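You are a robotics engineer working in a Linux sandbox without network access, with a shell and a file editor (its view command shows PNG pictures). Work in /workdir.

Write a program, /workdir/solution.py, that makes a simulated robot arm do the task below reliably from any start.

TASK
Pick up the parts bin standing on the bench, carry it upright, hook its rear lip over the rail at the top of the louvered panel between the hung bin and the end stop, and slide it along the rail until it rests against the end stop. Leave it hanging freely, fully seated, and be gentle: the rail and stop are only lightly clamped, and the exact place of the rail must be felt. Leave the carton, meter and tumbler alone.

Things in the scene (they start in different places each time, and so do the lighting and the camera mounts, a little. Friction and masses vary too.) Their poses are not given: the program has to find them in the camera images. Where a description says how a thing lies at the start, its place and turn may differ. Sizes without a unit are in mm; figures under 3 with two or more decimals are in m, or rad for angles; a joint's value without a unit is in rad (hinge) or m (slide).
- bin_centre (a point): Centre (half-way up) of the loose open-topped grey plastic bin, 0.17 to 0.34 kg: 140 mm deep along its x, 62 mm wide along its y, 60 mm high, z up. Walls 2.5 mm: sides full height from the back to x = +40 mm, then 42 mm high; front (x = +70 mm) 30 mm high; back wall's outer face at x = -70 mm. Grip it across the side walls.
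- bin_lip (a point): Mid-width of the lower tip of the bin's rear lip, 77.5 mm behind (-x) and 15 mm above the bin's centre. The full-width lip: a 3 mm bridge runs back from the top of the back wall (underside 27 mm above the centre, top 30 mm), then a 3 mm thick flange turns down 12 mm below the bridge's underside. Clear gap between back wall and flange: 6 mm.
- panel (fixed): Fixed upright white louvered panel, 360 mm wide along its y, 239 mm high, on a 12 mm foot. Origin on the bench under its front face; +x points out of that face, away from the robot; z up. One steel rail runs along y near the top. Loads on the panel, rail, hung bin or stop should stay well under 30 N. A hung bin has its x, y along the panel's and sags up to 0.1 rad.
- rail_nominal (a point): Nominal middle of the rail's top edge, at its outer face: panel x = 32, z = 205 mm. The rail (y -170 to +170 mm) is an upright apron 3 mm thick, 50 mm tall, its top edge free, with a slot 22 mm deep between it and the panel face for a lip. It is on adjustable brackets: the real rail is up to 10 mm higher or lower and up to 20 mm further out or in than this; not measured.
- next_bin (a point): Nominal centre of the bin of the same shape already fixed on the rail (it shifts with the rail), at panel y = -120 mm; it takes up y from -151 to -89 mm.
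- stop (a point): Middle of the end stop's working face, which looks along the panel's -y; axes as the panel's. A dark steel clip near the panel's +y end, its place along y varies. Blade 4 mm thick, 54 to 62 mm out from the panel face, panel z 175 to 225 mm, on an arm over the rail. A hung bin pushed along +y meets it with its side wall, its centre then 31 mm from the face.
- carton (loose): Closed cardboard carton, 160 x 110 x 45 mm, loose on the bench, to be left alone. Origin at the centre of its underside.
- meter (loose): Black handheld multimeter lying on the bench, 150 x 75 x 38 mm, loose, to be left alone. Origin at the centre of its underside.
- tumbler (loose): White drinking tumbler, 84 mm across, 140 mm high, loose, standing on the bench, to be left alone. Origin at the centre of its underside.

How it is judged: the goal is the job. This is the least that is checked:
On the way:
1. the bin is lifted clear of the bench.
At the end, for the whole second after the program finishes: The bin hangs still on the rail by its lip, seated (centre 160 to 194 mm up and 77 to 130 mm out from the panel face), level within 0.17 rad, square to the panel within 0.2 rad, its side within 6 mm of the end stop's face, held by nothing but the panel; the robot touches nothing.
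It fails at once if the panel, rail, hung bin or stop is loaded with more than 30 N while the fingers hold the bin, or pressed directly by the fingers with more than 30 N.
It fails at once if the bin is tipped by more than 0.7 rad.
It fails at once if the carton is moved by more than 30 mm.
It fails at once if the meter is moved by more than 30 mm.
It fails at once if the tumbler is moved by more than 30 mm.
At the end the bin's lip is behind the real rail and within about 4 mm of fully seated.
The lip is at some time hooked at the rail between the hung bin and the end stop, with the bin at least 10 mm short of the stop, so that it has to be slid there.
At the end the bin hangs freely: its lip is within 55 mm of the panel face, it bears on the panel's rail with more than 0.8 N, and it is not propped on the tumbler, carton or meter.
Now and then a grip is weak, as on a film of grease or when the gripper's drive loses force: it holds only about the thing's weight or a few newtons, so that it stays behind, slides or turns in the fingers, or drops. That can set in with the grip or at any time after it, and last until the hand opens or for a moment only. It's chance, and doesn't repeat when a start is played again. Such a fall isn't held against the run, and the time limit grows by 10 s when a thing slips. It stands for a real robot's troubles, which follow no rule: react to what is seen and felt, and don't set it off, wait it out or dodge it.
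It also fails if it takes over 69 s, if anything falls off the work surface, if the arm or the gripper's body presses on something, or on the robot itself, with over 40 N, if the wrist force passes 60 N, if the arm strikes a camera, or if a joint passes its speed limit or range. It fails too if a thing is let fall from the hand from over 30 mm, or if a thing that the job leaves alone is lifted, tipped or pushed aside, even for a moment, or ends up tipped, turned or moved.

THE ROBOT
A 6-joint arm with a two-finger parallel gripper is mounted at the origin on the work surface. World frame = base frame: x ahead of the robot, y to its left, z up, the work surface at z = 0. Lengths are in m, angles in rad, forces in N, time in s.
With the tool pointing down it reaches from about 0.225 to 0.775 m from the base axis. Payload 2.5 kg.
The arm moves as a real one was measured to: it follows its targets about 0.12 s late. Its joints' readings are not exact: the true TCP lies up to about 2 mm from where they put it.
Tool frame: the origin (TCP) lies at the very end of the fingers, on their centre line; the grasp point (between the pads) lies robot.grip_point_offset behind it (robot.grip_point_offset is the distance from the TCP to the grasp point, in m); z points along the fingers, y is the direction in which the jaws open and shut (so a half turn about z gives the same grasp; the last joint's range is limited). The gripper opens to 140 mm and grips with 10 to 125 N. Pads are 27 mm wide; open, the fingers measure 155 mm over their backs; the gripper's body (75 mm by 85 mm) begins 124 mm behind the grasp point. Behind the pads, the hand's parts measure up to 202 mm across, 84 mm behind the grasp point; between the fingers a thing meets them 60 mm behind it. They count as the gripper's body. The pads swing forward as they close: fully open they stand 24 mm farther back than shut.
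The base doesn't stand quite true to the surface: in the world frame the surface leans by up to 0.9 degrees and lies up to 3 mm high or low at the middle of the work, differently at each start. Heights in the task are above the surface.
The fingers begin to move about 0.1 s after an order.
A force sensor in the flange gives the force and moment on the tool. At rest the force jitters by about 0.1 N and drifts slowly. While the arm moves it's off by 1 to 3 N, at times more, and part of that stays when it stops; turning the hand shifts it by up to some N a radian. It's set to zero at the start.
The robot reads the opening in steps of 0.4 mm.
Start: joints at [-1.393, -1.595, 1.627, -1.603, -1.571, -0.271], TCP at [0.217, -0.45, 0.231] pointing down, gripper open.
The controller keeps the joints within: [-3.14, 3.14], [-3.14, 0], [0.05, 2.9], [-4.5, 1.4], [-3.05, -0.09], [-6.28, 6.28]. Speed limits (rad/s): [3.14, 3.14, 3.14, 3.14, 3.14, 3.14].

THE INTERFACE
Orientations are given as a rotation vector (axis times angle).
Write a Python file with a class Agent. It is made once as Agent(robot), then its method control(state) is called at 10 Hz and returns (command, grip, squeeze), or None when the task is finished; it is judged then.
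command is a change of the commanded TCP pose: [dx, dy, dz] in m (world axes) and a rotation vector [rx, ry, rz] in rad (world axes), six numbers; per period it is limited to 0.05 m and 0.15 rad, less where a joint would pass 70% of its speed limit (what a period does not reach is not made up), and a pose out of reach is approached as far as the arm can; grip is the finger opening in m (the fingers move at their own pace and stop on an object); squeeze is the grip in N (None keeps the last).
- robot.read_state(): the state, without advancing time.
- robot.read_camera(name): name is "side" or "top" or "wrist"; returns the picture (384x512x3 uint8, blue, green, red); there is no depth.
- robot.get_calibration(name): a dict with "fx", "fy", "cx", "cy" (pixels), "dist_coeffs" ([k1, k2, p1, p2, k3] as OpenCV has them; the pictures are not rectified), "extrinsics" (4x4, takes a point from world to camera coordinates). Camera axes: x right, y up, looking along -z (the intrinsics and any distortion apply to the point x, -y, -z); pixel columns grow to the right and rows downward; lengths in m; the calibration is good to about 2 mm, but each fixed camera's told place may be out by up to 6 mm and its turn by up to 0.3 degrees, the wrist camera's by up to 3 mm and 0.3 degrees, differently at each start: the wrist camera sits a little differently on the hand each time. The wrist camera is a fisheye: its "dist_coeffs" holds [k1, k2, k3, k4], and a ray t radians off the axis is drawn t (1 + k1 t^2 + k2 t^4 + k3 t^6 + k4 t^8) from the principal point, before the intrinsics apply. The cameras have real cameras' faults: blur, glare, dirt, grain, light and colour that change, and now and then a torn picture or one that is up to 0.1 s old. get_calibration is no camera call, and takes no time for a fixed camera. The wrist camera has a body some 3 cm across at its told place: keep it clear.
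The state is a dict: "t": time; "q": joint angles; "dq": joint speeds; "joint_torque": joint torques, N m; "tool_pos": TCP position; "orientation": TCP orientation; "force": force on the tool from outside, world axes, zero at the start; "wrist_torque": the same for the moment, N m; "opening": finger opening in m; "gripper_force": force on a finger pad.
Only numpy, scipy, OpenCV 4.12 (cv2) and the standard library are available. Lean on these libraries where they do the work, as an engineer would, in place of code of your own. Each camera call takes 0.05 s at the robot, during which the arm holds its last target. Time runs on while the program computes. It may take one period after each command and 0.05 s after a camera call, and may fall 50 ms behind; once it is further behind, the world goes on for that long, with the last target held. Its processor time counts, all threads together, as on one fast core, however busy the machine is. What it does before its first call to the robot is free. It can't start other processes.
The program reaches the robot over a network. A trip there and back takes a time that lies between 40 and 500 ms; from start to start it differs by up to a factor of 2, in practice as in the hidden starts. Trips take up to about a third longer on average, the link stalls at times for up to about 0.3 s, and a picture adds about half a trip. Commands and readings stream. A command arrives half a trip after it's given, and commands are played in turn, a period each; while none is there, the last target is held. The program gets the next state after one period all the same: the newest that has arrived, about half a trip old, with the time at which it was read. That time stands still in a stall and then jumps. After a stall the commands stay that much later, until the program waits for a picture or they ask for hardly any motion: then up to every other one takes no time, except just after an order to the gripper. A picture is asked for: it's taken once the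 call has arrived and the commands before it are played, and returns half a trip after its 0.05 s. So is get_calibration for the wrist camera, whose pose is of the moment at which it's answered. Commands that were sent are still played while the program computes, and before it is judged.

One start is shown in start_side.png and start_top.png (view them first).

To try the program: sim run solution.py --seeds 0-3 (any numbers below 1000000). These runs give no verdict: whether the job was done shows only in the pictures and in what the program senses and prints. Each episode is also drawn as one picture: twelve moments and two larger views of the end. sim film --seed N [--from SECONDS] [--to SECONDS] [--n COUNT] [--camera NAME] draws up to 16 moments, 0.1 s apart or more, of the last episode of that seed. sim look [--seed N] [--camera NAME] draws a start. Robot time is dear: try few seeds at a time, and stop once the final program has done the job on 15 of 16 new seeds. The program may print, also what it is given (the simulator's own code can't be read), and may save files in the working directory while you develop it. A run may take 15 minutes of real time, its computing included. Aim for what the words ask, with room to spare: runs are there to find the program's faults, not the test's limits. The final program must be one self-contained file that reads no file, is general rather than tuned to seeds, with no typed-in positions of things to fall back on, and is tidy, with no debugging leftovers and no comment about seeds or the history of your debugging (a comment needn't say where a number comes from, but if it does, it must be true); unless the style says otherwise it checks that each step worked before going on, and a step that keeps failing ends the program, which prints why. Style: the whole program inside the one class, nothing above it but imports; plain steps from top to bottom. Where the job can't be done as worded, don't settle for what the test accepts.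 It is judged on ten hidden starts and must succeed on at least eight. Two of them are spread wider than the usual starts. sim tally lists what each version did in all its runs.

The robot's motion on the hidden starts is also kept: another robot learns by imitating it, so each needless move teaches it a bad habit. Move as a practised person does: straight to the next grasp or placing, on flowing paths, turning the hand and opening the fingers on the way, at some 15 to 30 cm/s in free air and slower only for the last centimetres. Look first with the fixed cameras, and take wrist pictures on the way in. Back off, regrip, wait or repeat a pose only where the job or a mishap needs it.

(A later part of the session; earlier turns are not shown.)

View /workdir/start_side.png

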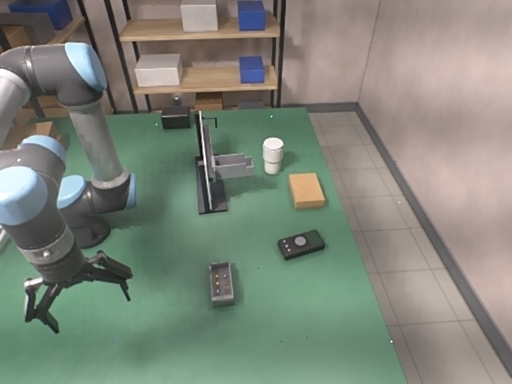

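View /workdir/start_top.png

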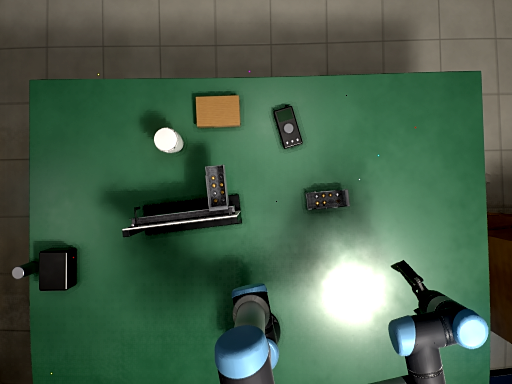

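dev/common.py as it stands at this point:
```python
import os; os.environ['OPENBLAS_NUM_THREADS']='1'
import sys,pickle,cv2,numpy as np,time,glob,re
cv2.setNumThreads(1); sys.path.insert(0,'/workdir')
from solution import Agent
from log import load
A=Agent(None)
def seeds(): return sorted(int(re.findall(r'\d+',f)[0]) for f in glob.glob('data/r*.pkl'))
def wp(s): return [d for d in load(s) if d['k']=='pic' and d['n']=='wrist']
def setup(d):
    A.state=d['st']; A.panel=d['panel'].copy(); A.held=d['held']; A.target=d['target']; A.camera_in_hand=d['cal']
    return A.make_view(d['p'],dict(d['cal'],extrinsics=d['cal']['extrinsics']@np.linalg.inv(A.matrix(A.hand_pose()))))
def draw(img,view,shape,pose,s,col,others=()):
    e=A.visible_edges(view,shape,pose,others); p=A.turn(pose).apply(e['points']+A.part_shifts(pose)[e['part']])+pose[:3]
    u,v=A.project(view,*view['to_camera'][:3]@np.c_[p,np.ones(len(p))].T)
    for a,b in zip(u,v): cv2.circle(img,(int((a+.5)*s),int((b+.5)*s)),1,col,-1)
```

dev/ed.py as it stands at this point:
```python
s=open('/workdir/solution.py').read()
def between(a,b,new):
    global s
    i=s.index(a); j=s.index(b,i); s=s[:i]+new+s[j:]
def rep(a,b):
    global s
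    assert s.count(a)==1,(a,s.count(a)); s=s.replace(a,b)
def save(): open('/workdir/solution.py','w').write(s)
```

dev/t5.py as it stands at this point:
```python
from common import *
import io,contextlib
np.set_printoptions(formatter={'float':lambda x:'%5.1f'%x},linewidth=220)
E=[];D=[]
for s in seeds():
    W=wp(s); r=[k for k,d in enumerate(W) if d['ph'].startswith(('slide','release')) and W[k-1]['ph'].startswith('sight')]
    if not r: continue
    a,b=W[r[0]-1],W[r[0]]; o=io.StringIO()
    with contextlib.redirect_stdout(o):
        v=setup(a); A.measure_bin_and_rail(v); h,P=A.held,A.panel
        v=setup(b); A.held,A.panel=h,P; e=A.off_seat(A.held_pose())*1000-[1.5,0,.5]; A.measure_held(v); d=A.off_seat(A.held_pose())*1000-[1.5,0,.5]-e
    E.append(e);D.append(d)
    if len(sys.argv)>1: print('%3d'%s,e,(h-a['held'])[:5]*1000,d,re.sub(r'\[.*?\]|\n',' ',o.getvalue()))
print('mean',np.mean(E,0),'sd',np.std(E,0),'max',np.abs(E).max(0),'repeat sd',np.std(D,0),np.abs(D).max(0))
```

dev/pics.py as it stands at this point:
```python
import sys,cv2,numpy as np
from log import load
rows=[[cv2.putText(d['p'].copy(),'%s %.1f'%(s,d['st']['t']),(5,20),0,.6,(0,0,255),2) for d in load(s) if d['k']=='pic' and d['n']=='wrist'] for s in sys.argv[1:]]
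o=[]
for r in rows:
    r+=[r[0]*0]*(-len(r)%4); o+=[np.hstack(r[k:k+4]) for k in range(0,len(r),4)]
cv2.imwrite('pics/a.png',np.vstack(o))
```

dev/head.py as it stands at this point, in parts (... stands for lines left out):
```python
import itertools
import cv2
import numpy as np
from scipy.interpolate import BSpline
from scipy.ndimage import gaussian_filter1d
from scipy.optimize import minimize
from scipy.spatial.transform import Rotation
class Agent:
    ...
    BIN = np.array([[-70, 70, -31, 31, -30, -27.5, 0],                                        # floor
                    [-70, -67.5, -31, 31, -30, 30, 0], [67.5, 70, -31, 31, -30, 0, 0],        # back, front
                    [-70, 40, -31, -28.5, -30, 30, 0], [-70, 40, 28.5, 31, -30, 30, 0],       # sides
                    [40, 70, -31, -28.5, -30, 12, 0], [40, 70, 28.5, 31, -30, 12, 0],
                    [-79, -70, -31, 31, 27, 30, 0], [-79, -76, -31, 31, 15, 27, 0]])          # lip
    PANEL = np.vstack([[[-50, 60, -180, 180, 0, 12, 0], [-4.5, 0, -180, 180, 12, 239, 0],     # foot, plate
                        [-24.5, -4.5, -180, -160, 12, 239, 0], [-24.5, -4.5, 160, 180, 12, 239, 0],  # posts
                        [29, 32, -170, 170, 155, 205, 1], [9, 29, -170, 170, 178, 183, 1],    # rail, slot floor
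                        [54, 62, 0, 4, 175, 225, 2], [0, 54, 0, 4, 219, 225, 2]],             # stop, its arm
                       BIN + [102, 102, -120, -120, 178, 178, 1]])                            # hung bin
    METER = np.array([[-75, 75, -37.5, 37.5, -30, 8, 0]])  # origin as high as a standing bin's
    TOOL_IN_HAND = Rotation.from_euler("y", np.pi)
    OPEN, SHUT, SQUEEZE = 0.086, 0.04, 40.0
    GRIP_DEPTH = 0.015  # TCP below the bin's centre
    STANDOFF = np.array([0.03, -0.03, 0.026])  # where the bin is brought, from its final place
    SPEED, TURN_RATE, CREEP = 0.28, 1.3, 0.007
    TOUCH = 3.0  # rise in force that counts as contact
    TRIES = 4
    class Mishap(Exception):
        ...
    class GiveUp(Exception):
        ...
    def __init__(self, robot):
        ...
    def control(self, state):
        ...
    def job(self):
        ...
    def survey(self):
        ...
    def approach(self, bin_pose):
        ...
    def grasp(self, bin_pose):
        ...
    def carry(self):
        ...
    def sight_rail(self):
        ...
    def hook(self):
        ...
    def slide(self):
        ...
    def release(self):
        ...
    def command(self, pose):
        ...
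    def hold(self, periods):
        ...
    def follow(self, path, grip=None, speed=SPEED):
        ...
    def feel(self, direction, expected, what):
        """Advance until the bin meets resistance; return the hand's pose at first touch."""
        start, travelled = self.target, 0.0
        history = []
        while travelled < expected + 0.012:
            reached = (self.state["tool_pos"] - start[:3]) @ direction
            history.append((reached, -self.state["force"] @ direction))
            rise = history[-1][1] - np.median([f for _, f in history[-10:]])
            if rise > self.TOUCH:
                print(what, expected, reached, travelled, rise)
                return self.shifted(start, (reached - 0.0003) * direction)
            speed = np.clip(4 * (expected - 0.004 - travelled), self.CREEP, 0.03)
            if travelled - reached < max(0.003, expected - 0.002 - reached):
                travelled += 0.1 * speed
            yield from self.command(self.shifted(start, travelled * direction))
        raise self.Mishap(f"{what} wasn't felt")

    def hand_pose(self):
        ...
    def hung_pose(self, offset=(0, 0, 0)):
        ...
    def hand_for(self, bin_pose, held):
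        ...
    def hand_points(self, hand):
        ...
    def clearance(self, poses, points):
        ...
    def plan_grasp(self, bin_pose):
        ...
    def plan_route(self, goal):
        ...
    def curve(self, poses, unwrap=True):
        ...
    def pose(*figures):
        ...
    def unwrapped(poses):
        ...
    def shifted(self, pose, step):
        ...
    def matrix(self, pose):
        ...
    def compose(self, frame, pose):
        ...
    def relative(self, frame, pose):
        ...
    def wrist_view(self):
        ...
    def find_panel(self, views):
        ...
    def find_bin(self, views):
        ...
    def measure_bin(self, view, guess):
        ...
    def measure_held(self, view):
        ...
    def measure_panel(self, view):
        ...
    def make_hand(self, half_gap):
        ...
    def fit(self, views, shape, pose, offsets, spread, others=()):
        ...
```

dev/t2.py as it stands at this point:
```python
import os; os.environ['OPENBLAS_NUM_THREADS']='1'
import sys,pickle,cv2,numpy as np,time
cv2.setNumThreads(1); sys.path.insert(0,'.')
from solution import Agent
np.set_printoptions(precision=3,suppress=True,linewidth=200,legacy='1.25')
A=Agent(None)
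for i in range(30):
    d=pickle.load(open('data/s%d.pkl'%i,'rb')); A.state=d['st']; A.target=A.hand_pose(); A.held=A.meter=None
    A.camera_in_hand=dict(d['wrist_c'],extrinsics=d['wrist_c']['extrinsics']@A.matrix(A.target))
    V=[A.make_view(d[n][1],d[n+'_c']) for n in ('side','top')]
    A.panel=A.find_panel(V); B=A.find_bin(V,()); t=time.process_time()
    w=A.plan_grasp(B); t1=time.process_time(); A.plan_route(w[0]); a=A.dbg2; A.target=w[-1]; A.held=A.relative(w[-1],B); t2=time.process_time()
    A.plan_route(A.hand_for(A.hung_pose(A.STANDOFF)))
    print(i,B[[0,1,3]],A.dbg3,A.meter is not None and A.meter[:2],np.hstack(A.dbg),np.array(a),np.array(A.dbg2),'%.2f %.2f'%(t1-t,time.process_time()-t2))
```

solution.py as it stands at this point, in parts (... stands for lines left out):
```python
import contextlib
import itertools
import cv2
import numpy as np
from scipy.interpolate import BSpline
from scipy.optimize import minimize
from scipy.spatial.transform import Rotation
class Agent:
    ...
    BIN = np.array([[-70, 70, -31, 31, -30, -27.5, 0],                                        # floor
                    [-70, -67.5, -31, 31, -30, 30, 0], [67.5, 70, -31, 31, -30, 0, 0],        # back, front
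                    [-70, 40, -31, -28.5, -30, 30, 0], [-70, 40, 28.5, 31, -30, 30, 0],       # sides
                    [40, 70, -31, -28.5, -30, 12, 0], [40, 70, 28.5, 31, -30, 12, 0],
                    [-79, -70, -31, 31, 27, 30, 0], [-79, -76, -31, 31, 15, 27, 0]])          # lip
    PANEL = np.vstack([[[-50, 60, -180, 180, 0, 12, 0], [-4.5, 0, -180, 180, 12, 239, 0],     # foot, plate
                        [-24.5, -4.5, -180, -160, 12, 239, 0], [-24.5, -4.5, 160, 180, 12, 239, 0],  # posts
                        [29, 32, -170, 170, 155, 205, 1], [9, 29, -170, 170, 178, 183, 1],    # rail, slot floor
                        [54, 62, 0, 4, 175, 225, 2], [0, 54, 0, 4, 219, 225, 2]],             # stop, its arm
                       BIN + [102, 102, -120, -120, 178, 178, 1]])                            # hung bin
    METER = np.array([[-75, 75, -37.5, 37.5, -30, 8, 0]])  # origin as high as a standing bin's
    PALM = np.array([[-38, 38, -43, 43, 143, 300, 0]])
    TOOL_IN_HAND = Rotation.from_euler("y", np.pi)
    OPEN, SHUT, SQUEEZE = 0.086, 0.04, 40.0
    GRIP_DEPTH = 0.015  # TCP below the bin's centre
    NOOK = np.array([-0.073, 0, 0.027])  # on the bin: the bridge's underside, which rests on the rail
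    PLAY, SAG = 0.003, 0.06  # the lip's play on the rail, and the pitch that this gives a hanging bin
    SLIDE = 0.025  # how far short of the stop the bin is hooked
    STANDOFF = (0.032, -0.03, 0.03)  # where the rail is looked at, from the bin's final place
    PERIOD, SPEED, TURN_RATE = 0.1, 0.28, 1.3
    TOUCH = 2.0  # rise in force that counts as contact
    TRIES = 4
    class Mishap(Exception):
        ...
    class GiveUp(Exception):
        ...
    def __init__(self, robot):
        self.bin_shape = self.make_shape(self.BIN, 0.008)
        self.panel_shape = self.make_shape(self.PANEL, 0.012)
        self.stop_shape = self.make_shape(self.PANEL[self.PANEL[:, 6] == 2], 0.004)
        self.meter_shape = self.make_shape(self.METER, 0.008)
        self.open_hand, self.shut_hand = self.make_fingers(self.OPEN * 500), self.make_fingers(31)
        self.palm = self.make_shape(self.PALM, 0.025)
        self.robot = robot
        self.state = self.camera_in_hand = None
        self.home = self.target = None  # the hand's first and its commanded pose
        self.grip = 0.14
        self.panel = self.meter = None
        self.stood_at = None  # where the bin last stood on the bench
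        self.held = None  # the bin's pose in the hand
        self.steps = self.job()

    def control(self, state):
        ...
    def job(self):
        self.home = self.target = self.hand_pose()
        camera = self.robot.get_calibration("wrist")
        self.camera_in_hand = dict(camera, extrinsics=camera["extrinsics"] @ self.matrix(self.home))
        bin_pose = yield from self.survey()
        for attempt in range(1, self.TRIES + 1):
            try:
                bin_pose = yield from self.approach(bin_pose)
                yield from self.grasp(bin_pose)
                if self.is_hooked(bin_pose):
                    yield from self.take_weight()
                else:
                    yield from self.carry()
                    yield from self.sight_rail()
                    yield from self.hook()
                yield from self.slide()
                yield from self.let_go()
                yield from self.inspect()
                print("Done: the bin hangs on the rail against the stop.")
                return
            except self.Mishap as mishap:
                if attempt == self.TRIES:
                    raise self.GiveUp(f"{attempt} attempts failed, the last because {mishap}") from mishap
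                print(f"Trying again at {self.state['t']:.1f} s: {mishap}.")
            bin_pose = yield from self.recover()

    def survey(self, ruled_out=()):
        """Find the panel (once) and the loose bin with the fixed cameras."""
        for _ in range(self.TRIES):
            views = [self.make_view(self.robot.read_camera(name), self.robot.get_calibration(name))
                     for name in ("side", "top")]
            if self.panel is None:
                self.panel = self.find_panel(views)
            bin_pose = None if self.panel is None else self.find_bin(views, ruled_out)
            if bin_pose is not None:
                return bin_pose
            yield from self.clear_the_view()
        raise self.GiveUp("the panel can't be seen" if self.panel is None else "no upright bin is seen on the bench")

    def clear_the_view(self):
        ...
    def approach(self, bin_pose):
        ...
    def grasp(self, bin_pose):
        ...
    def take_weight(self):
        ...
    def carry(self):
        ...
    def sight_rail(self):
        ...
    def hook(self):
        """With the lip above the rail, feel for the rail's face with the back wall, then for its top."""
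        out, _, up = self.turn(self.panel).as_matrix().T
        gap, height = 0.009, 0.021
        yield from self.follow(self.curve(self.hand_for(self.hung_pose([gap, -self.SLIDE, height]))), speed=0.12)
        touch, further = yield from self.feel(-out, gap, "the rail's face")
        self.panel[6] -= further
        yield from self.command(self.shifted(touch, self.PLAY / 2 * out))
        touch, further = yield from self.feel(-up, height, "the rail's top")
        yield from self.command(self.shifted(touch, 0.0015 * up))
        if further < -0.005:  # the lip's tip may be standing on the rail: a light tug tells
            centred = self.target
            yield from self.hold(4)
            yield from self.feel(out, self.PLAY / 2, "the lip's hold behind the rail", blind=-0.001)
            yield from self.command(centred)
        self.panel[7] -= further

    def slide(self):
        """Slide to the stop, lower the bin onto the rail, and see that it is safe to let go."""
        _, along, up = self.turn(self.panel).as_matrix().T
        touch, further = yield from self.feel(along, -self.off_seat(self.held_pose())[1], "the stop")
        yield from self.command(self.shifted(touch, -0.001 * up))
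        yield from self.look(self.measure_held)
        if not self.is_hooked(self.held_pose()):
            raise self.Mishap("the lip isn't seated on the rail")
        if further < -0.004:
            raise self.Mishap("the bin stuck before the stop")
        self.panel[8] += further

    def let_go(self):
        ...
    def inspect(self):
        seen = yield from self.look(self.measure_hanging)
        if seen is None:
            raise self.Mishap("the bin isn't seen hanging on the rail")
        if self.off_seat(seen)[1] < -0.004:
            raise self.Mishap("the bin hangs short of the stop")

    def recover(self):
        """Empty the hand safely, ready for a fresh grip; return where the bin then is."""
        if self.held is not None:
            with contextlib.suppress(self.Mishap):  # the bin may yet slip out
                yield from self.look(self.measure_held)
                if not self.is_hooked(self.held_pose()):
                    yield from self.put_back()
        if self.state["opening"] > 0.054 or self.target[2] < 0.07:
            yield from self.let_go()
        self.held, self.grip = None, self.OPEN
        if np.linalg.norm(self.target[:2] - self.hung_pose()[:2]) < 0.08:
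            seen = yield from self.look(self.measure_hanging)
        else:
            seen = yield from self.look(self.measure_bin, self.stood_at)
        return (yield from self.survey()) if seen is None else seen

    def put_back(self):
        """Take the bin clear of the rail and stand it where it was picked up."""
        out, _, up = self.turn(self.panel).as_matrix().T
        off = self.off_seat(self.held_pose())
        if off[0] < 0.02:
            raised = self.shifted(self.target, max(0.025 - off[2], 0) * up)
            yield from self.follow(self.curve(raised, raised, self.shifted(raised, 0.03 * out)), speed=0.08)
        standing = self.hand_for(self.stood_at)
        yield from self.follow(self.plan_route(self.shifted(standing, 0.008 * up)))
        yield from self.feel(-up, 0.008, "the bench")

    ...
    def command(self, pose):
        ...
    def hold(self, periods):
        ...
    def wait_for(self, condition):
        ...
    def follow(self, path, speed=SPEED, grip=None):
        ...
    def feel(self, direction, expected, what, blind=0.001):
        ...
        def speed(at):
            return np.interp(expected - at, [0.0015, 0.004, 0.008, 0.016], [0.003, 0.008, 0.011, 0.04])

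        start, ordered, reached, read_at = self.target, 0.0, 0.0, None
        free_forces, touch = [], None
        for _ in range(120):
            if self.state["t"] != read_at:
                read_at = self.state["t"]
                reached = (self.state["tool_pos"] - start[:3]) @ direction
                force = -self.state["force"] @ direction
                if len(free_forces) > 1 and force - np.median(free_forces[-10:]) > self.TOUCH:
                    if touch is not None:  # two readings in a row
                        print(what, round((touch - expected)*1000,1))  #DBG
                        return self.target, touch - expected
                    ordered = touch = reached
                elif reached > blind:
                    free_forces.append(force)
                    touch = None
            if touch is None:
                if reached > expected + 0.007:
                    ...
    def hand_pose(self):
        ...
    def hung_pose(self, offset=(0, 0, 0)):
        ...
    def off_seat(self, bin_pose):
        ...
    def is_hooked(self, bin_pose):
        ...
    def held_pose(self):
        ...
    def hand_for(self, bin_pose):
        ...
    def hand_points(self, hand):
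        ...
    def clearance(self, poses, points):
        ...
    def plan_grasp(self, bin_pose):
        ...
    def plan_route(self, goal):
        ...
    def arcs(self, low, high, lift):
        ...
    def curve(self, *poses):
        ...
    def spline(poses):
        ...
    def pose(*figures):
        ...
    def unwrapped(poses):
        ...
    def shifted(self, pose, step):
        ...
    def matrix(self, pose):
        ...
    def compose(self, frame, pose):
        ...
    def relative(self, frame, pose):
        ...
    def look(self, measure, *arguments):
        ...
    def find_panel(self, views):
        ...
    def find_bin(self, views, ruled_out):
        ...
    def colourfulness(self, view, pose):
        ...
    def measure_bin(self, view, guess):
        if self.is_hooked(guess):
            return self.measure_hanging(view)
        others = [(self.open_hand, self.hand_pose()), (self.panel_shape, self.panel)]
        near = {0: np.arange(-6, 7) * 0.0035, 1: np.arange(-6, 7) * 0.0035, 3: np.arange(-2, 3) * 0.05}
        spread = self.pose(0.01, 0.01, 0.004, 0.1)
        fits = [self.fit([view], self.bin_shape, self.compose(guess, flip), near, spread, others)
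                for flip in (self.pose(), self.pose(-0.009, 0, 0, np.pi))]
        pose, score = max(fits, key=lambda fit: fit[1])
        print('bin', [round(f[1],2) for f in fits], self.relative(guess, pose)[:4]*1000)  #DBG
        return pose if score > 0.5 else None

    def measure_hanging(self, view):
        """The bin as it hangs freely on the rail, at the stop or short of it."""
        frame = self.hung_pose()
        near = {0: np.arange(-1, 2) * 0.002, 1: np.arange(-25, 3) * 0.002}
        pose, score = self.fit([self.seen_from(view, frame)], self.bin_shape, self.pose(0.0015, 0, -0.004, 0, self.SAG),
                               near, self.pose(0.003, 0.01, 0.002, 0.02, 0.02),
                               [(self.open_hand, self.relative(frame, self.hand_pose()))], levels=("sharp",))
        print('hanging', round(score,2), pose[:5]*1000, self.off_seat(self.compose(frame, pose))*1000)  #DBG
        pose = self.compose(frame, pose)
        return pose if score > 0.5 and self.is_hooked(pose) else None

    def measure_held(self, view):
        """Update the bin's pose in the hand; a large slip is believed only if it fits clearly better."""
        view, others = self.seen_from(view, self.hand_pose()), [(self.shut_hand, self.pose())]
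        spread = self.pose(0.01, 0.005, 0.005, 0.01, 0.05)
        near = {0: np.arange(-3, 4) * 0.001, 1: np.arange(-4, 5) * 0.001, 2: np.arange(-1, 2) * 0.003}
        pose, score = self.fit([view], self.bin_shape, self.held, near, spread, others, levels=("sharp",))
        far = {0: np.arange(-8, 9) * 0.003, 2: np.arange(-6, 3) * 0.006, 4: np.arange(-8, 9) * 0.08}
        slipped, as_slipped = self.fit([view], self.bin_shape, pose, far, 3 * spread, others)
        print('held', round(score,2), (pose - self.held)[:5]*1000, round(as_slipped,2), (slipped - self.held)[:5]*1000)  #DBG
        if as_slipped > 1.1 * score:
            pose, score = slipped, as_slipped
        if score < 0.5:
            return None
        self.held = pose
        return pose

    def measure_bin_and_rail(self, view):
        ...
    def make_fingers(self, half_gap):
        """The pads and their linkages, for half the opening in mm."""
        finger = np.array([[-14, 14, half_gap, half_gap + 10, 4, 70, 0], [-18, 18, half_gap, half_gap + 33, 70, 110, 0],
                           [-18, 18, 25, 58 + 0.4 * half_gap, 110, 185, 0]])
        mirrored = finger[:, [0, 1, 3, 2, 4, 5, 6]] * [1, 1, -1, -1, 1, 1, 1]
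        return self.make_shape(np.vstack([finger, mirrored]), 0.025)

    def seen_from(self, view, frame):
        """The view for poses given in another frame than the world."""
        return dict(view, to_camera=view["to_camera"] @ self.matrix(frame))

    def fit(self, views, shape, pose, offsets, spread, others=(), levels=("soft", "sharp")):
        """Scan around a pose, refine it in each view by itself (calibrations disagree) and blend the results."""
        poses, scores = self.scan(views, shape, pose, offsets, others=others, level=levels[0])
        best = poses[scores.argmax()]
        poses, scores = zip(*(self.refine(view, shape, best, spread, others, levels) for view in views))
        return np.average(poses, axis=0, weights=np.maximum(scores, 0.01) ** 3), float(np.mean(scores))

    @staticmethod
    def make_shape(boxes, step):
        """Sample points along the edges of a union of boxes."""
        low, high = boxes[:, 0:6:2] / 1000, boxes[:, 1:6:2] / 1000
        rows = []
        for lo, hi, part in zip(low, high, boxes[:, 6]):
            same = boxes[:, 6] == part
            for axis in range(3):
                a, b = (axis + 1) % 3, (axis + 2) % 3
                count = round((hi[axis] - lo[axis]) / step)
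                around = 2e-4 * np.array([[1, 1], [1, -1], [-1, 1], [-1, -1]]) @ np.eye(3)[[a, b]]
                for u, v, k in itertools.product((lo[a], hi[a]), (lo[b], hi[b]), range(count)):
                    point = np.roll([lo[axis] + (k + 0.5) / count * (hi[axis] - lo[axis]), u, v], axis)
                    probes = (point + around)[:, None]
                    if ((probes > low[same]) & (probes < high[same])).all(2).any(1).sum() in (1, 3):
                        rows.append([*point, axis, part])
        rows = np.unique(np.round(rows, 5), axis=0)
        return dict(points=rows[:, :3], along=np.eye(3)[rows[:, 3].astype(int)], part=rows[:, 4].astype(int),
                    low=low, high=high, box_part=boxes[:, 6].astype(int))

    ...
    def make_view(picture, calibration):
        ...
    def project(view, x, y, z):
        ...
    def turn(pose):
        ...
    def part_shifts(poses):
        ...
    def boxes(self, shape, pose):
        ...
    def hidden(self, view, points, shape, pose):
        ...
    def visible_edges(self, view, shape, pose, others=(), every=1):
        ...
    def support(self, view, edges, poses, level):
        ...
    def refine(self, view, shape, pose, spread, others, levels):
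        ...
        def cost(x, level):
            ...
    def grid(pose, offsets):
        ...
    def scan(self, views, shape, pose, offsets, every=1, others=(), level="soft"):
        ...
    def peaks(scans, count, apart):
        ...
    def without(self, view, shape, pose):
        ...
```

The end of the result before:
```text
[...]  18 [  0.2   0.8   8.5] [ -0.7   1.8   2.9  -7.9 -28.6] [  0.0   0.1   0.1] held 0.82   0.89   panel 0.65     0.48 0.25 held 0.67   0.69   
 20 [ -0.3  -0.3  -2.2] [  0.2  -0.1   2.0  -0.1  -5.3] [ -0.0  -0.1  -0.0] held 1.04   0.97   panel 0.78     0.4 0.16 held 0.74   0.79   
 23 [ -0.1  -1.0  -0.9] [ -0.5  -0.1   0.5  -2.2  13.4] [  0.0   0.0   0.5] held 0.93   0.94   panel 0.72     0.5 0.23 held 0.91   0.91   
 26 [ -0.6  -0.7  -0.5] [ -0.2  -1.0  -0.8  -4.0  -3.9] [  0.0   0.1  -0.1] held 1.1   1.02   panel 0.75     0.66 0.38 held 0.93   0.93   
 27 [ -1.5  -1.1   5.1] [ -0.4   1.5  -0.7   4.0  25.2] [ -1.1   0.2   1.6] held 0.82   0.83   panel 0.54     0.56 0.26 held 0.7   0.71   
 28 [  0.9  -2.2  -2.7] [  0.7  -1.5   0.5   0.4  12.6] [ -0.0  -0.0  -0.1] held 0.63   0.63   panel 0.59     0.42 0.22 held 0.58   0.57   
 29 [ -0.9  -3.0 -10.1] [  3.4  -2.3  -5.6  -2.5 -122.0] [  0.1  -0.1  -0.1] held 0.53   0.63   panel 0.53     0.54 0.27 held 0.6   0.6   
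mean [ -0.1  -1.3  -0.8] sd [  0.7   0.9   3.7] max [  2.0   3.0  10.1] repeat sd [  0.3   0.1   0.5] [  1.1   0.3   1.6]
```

```bash
cd /workdir; cat > dev/t6.py <<'E'
from common import *
import io,contextlib
np.set_printoptions(precision=2,suppress=True,linewidth=220)
O=[]
with contextlib.redirect_stdout(io.StringIO()):
  for s in (0,1,2,3,4,5,9,10,11,15,23,26,27):
    for d in wp(s):
        if d['ph'].startswith('sight'):
            v=setup(d); A.measure_held(v); O.append((A.seen_from(v,A.hand_pose()),A.held))
def sc(p,al): return np.mean([A.support(v,dict(points=p,along=al,part=np.zeros(len(p),int)),h,'sharp').mean() for v,h in O])
xs=np.linspace(-.06,.03,12)
print([(z,round(float(sc(np.c_[xs,xs*0+.0285,xs*0+z/1000],np.tile([1.,0,0],(12,1)))),2)) for z in range(-32,0,2)])
from scipy.optimize import minimize
t=np.arange(12)*np.pi/6; C=np.c_[np.cos(t),np.sin(t),0*t]; T=np.c_[-np.sin(t),np.cos(t),0*t]
for x in (-47,-21,5,31):
  for y in (-13,13):
    f=lambda q:-sc((q[:3]+q[3]*C)/1000,T)
    g=min((np.array([x+dx,y,z,5.]) for dx in np.arange(-8,9,1.5) for z in (-20,-15,-10,-5)),key=f)
    r=minimize(f,g,method='Nelder-Mead',options=dict(initial_simplex=g+np.vstack([np.zeros(4),np.diag([1,1,3,.5])]),xatol=.05,fatol=1e-3)); print(r.x,r.fun)
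E
python3 dev/t6.py
```

```text
[(-32, 1.06), (-30, 1.07), (-28, 1.06), (-26, 1.05), (-24, 1.05), (-22, 1.04), (-20, 1.01), (-18, 0.96), (-16, 0.9), (-14, 0.85), (-12, 0.8), (-10, 0.74), (-8, 0.68), (-6, 0.6), (-4, 0.54), (-2, 0.49)]
[-48.28 -13.87 -16.34   5.22] -1.2343822717666626
[-47.98  11.85 -16.00   5.09] -1.2820037603378296
[-22.41 -13.82 -14.21   4.71] -1.5491840839385986
[-22.19  11.89 -11.96   4.94] -1.5166443586349487
[  3.52 -13.86 -14.47   4.71] -1.4506429433822632
[  3.67  11.89 -11.73   4.85] -1.4290298223495483
[ 29.28 -13.91 -14.20   4.79] -1.4616615772247314
[ 29.38  11.99 -11.31   4.79] -1.3861606121063232
```

```bash
cd /workdir/dev; python3 - <<'E'
from ed import *
rep('''    PALM =''','''    # The round heads of the parts that stand in the bin, which add depth to its outline in close views.
    PARTS = np.array(list(itertools.product((-48, -22, 4, 30), (-14, 12), (-13.5,))))
    PART_RADIUS = 4.9
    PALM =''')
rep('''        self.panel_shape = self''','''        self.bin_close_up = self.with_parts(self.make_shape(self.BIN, 0.006, inner_edges=True))
        self.panel_shape = self''')
rep("def make_shape(boxes, step):","def make_shape(boxes, step, inner_edges=False):")
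rep('''                    if ((probes > low[same]) & (probes < high[same])).all(2).any(1).sum() in (1, 3):''','''                    solid = ((probes > low[same]) & (probes < high[same])).all(2).any(1).sum()
                    if solid == 1 or (solid == 3 and inner_edges):''')
rep('''    def seen_from''','''    def with_parts(self, shape):
        rim = Rotation.from_euler("z", np.arange(10)[:, None] * np.pi / 5)
        points = (self.PARTS[:, None] + rim.apply([self.PART_RADIUS, 0, 0])).reshape(-1, 3) / 1000
        along = np.tile(rim.apply([0, 1, 0]), (len(self.PARTS), 1))
        return dict(shape, points=np.r_[shape["points"], points], along=np.r_[shape["along"], along],
                    part=np.r_[shape["part"], np.zeros(len(points), int)])

    def seen_from''')
rep("self.fit([view], self.bin_shape, self.compose(guess","self.fit([view], self.bin_close_up, self.compose(guess")
rep("frame)], self.bin_shape,","frame)], self.bin_close_up,")
between("        near = {0: np.arange(-3, 4) * 0.001","        print('held'",'''        near = {0: np.arange(-3, 4) * 0.001, 1: np.arange(-5, 6) * 0.001, 2: np.arange(-2, 3) * 0.002}
        pose, score = self.fit([view], self.bin_close_up, self.held, near, spread, others, levels=("sharp",))
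        far = {0: np.arange(-8, 9) * 0.003, 2: np.arange(-6, 3) * 0.006, 4: np.arange(-8, 9) * 0.08}
        slipped, _ = self.fit([view], self.bin_close_up, pose, far, 3 * spread, others)
        slipped, as_slipped = self.fit([view], self.bin_close_up, slipped, near, spread, others, levels=("sharp",))
''')
rep("1.1 * score","1.06 * score")
save()
E
cd ..; python3 dev/t5.py v
```

```text
  0 [ -0.4  -1.3  -0.5] [ -0.6   0.8   1.3   1.1  -0.6] [  0.1   0.0   0.3] held 1.0   1.0   panel 0.68     0.61 0.29 held 0.91   0.91   
  1 [ -0.1  -1.4   0.1] [ -0.2  -2.4  -1.2  -2.6   0.6] [  0.1   0.0   0.4] held 0.92   0.92   panel 0.68     0.61 0.29 held 0.78   0.78   
  2 [  0.8  -0.8   0.4] [  0.2   0.4  -2.8  -0.4  14.0] [  0.0  -0.0   1.0] held 0.93   0.93   panel 0.67     0.49 0.26 held 0.85   0.85   
  3 [  0.6  -1.3  -1.0] [ -0.3  -0.4  -0.3  -1.3   9.3] [  0.0  -0.0   0.0] held 0.92   0.92   panel 0.72     0.68 0.38 held 0.89   0.9   
  4 [ -0.3  -0.9  -1.3] [ -0.6  -0.2   0.0   3.2  -1.2] [  0.0  -0.0  -0.0] held 1.06   1.07   panel 0.81     0.7 0.4 held 1.0   1.0   
  5 [ -0.3  -1.5  -1.6] [ -0.1   0.5  -2.9   1.4   9.2] [ -0.0  -0.0   0.0] held 1.06   1.1   panel 0.75     0.61 0.23 held 1.04   1.04   
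  9 [  0.1  -1.7  -1.1] [ -0.5   1.2   0.1   2.9   9.9] [  0.0   0.0   0.0] held 0.99   0.99   panel 0.69     0.74 0.53 held 0.84   0.84   
 10 [  0.6  -0.7  -1.4] [ -0.3  -2.2  -2.0  -0.5   8.2] [ -0.0  -0.0   0.1] held 1.09   1.09   panel 0.78     0.9 0.33 held 0.89   0.89   
 11 [ -0.0  -0.6  -0.6] [ -0.3   0.8  -3.9  -0.5   8.4] [  0.0   0.0   0.0] held 1.03   1.02   panel 0.73     0.38 0.11 held 0.87   0.87   
 12 [  0.5  -0.9  -1.9] [  0.0  -0.6   0.0  -0.3   0.4] [  0.1   0.2   1.8] held 0.98   0.99   panel 0.84     0.66 0.28 held 0.91   0.91   
 15 [  0.6  -1.3  -0.1] [ -0.3  -3.4  -1.1  -5.8   3.7] [  0.1  -0.0  -0.1] held 1.09   1.09   panel 0.79     0.98 0.45 held 1.02   0.93   
 16 [  0.6  -1.3  -1.1] [ -0.6  -1.0   0.1  -0.0   1.1] [  0.0   0.0   0.0] held 0.92   0.92   panel 0.69     0.82 0.49 held 0.87   0.88   
 18 [ -0.3  -1.5   0.7] [  0.3   0.4  -2.2   0.3 -67.1] [ -0.2   0.1  -0.1] held 0.89   0.91   panel 0.65     0.48 0.25 held 0.77   0.8   
 20 [ -0.3  -0.6  -2.0] [  0.0  -0.0   1.6  -1.7   1.2] [ -0.2  -0.0  -0.2] held 1.03   1.03   panel 0.79     0.41 0.16 held 0.82   0.76   
 23 [ -0.1  -1.0  -0.9] [ -0.3  -0.0   0.9  -2.0   9.7] [  0.1  -0.0   0.0] held 0.9   0.9   panel 0.72     0.5 0.23 held 0.92   0.92   
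 26 [ -0.7  -0.8  -1.1] [ -0.2  -1.0  -1.1  -3.1  -5.0] [  0.0   0.1   0.1] held 0.96   0.91   panel 0.76     0.68 0.38 held 0.86   0.86   
 27 [ -0.7  -2.3   3.5] [ -0.2   1.3  -1.4   0.3  23.8] [ -1.6   0.3   2.2] held 0.73   0.73   panel 0.58     0.48 0.22 held 0.62   0.63   
 28 [  1.1  -2.1  -4.4] [  0.9  -1.8  -0.5   0.1   5.0] [  0.0   0.1   0.1] held 0.7   0.71   panel 0.59     0.41 0.22 held 0.69   0.69   
 29 [ -1.3  -0.9  -2.8] [  2.2   0.3  -1.1   6.1 -84.2] [  0.1  -0.1   0.0] held 0.58   0.62   panel 0.53     0.54 0.26 held 0.59   0.59   
mean [  0.0  -1.2  -0.9] sd [  0.6   0.5   1.5] max [  1.3   2.3   4.4] repeat sd [  0.4   0.1   0.6] [  1.6   0.3   2.2]
```

```bash
cd /workdir/dev; python3 - <<'E'
from ed import *
rep("1.06 * score","1.04 * score")
rep("expected + 0.007","expected + 0.01")
rep("self.panel[6] -= further","self.panel[6] -= further / 2  # half: the bin may have given way in the fingers")
rep("self.panel[7] -= further","self.panel[7] -= further / 2")
rep("if further < -0.004:","if further < -0.005:")
rep("1: np.arange(-25, 3) * 0.002}","1: np.arange(-40, 6) * 0.001, 2: np.arange(-1, 2) * 0.003}")
between("            except self.Mishap as mishap:","    def survey",'''            except self.Mishap as mishap:
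                print(f"Attempt {attempt} failed at {self.state['t']:.1f} s: {mishap}.")
            yield from self.empty_hand()
            if attempt < self.TRIES:
                bin_pose = yield from self.find_again()
        raise self.GiveUp(f"all {self.TRIES} attempts failed")

''')
between("    def recover","    def put_back",'''    # ---------------------------------------------------------------- after a mishap

    def empty_hand(self):
        """Leave the bin on the rail if it is hooked, else on the bench, and open for a fresh grip."""
        if self.held is not None:
            with contextlib.suppress(self.Mishap):  # the bin may yet slip out
                seen = yield from self.look(self.measure_held)
                in_hand = seen is not None or self.state["gripper_force"] > 0.5
                if in_hand and not self.is_hooked(self.held_pose()):
                    yield from self.put_back()
        if self.held is not None or self.target[2] < 0.07:
            yield from self.let_go()
        self.grip = self.OPEN

    def find_again(self):
        """Look where the bin most likely is, then all over the bench."""
        if np.linalg.norm(self.target[:2] - self.hung_pose()[:2]) < 0.08:
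            seen = yield from self.look(self.measure_hanging)
        else:
            seen = yield from self.look(self.measure_bin, self.stood_at)
        return (yield from self.survey()) if seen is None else seen

''')
save()
E
cd ..; cat > dev/t7.py <<'E'
from common import *
np.set_printoptions(formatter={'float':lambda x:'%5.1f'%x},linewidth=220)
for s in seeds():
    W=wp(s); d=pickle.load(open('data/s%d.pkl'%s,'rb')); v=setup(W[0]); A.meter=None
    B=A.find_bin([A.make_view(d[n][0],d[n+'_c']) for n in ('side','top')],())
    print(s,end=' '); A.measure_bin(v,B)
    if s in (0,5,27,29,11):
        print('  neg meter',end=' '); A.measure_bin(v,A.meter)
        print('  neg held',end=' '); A.held=A.pose(0,0,.015); A.measure_held(v)
        v=setup([w for w in W if w['ph'].startswith('sight')][0]); A.panel=W[-1]['panel']; print('  neg hang',end=' '); A.measure_hanging(v)
    print('     ',end=''); A.measure_hanging(setup(W[-1]))
E
python3 dev/t7.py
```

```text
0 bin [1.02, 0.73] [  1.9   2.8   0.2  20.5]
  neg meter bin [0.0, 0.66] [  0.6   9.2   0.4 -3105.0]
  neg held held 0.24 [  1.9  -2.9  -0.9   2.7 -17.0] 0.31 [  4.8  -3.4  12.0   5.5 -564.9]
  neg hang hanging 0.33 [  1.5 -33.1  -0.8  -2.6  39.3] [  2.6 -32.9   2.1]
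     hanging 0.99 [  1.3  -2.6  -7.1  -5.5  60.2] [  3.0  -2.2  -2.7]
1 bin [0.91, 0.52] [  5.2   2.1  -0.0   3.4]
     hanging 0.9 [  1.1  -0.9  -3.6  -2.4  44.3] [  2.3  -0.7  -0.4]
2 bin [1.2, 0.64] [  4.7  -5.2  -5.2  -3.3]
     hanging 0.98 [  1.4  -0.1  -6.7  -1.8  55.3] [  3.0  -0.0  -2.7]
3 bin [1.02, 0.67] [  2.7  -7.6  -6.5   9.7]
     hanging 1.06 [  0.9  -2.0  -3.8  -1.6  51.3] [  2.4  -1.9  -0.1]
4 bin [1.17, 0.68] [  2.4   3.8   0.1   0.9]
     hanging 1.04 [  2.0  -1.1  -4.2  -5.5  59.8] [  3.7  -0.8   0.2]
5 bin [0.81, 0.71] [ -7.6  -0.9  -3.4   1.2]
  neg meter bin [0.33, 0.29] [  4.5  -2.8   0.1  41.4]
  neg held held 0.07 [  1.1   2.7   4.0  -0.7  -0.2] 0.14 [-20.5   3.4  15.8   4.2 -157.8]
  neg hang hanging 0.17 [  4.2   5.0  -7.1   2.5  60.8] [  6.0   4.8  -2.7]
     hanging 0.99 [  1.1  -2.2  -3.9  -4.8  60.5] [  2.8  -1.9   0.4]
9 bin [1.05, 0.59] [  1.1   0.7  -0.1  14.2]
     hanging 0.85 [  0.9   0.2  -7.0  -4.8  62.8] [  2.7   0.5  -2.5]
10 bin [1.19, 0.77] [  5.1  -3.1  -1.0   7.9]
     hanging 1.04 [  0.8  -0.6  -5.0  -5.0  61.7] [  2.6  -0.3  -0.5]
11 bin [0.21, 0.26] [-13.4 -14.8  -0.7 3048.8]
  neg meter bin [0.63, 0.37] [  5.8  25.4  -4.4 -19.9]
  neg held held 0.03 [ -2.4  -1.0  -3.8  -1.5   6.5] 0.13 [ 17.1  -3.0  -3.3  -2.8 -610.5]
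  neg hang hanging 0.26 [ -0.5 -29.5  -7.6   5.6  59.1] [  1.2 -29.9  -3.3]
     hanging 0.92 [  1.7  -0.8  -6.3  -1.8  59.1] [  3.4  -0.7  -2.1]
12 bin [0.98, 0.74] [ -0.4   4.7   2.6  12.9]
     hanging 0.99 [  1.7   0.3  -0.0   1.0  19.9] [  2.3   0.2   1.4]
15 bin [1.05, 0.66] [ -0.6   0.5  -4.3   7.1]
     hanging 1.14 [  1.2  -0.4  -4.8  -1.9  53.4] [  2.7  -0.3  -0.9]
16 bin [1.1, 0.53] [  1.6   4.5   4.7   9.1]
     hanging 1.02 [  1.2   0.2  -4.1  -4.6  63.1] [  3.1   0.5   0.4]
18 bin [0.92, 0.63] [  0.7  -2.3   1.4   4.1]
     hanging 1.02 [  1.6  -0.2  -4.8  -5.4  65.0] [  3.5   0.2  -0.1]
20 bin [1.05, 0.73] [ -5.1  -5.9   0.4  10.5]
     hanging 1.05 [  1.2  -0.9  -4.2  -4.3  51.6] [  2.7  -0.6  -0.5]
23 bin [1.18, 0.66] [  2.3  -7.9   4.1   6.4]
     hanging 1.04 [  1.2   0.2  -4.4  -4.5  51.1] [  2.7   0.5  -0.7]
26 bin [1.0, 0.64] [  2.8   5.2  -0.3  15.9]
     hanging 1.05 [  1.6  -0.4  -6.7  -2.8  59.2] [  3.3  -0.2  -2.5]
27 bin [0.66, 0.42] [ -1.3  -2.5  -1.4  14.5]
  neg meter bin [0.33, 0.31] [  5.7  -2.0  -2.7  12.9]
  neg held held 0.19 [  2.8  -3.8  -4.6   1.7  11.8] 0.39 [ 26.6  -2.2 -52.9  15.0 -393.1]
  neg hang hanging 0.19 [  3.9 -24.0  -7.0  -2.3  60.6] [  5.7 -23.8  -2.6]
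     hanging 0.69 [  3.5  -0.7  -6.8   3.1  51.8] [  5.0  -0.9  -3.0]
28 bin [0.79, 0.49] [ -6.3  -0.8  -0.8   1.6]
     hanging 0.78 [  0.1  -0.7  -3.4 -10.3  55.3] [  1.8   0.1   0.6]
29 bin [0.61, 0.49] [  0.6   3.8   4.2  15.1]
  neg meter bin [0.26, 0.25] [ 12.0  13.6  -1.3  10.3]
  neg held held 0.15 [  0.2  -3.9  -4.9  -2.8  -0.2] 0.18 [ 12.4  -2.5   8.3 -10.1 -416.4]
  neg hang hanging 0.22 [ -0.5  11.6  -1.5  14.7  65.2] [  1.4  10.5   3.2]
     hanging 0.72 [  1.6  -0.1  -4.6  -3.4  61.3] [  3.4   0.2  -0.2]
```

```bash
cd /workdir; python3 dev/pics.py 12 28 26; ls pics | grep _12; sim film --seed 12 --from 46 --n 2 --camera side
```

View /workdir/pics/a.png

```text
film_50_12.png
picture: /workdir/pics/part_0_12.png
```

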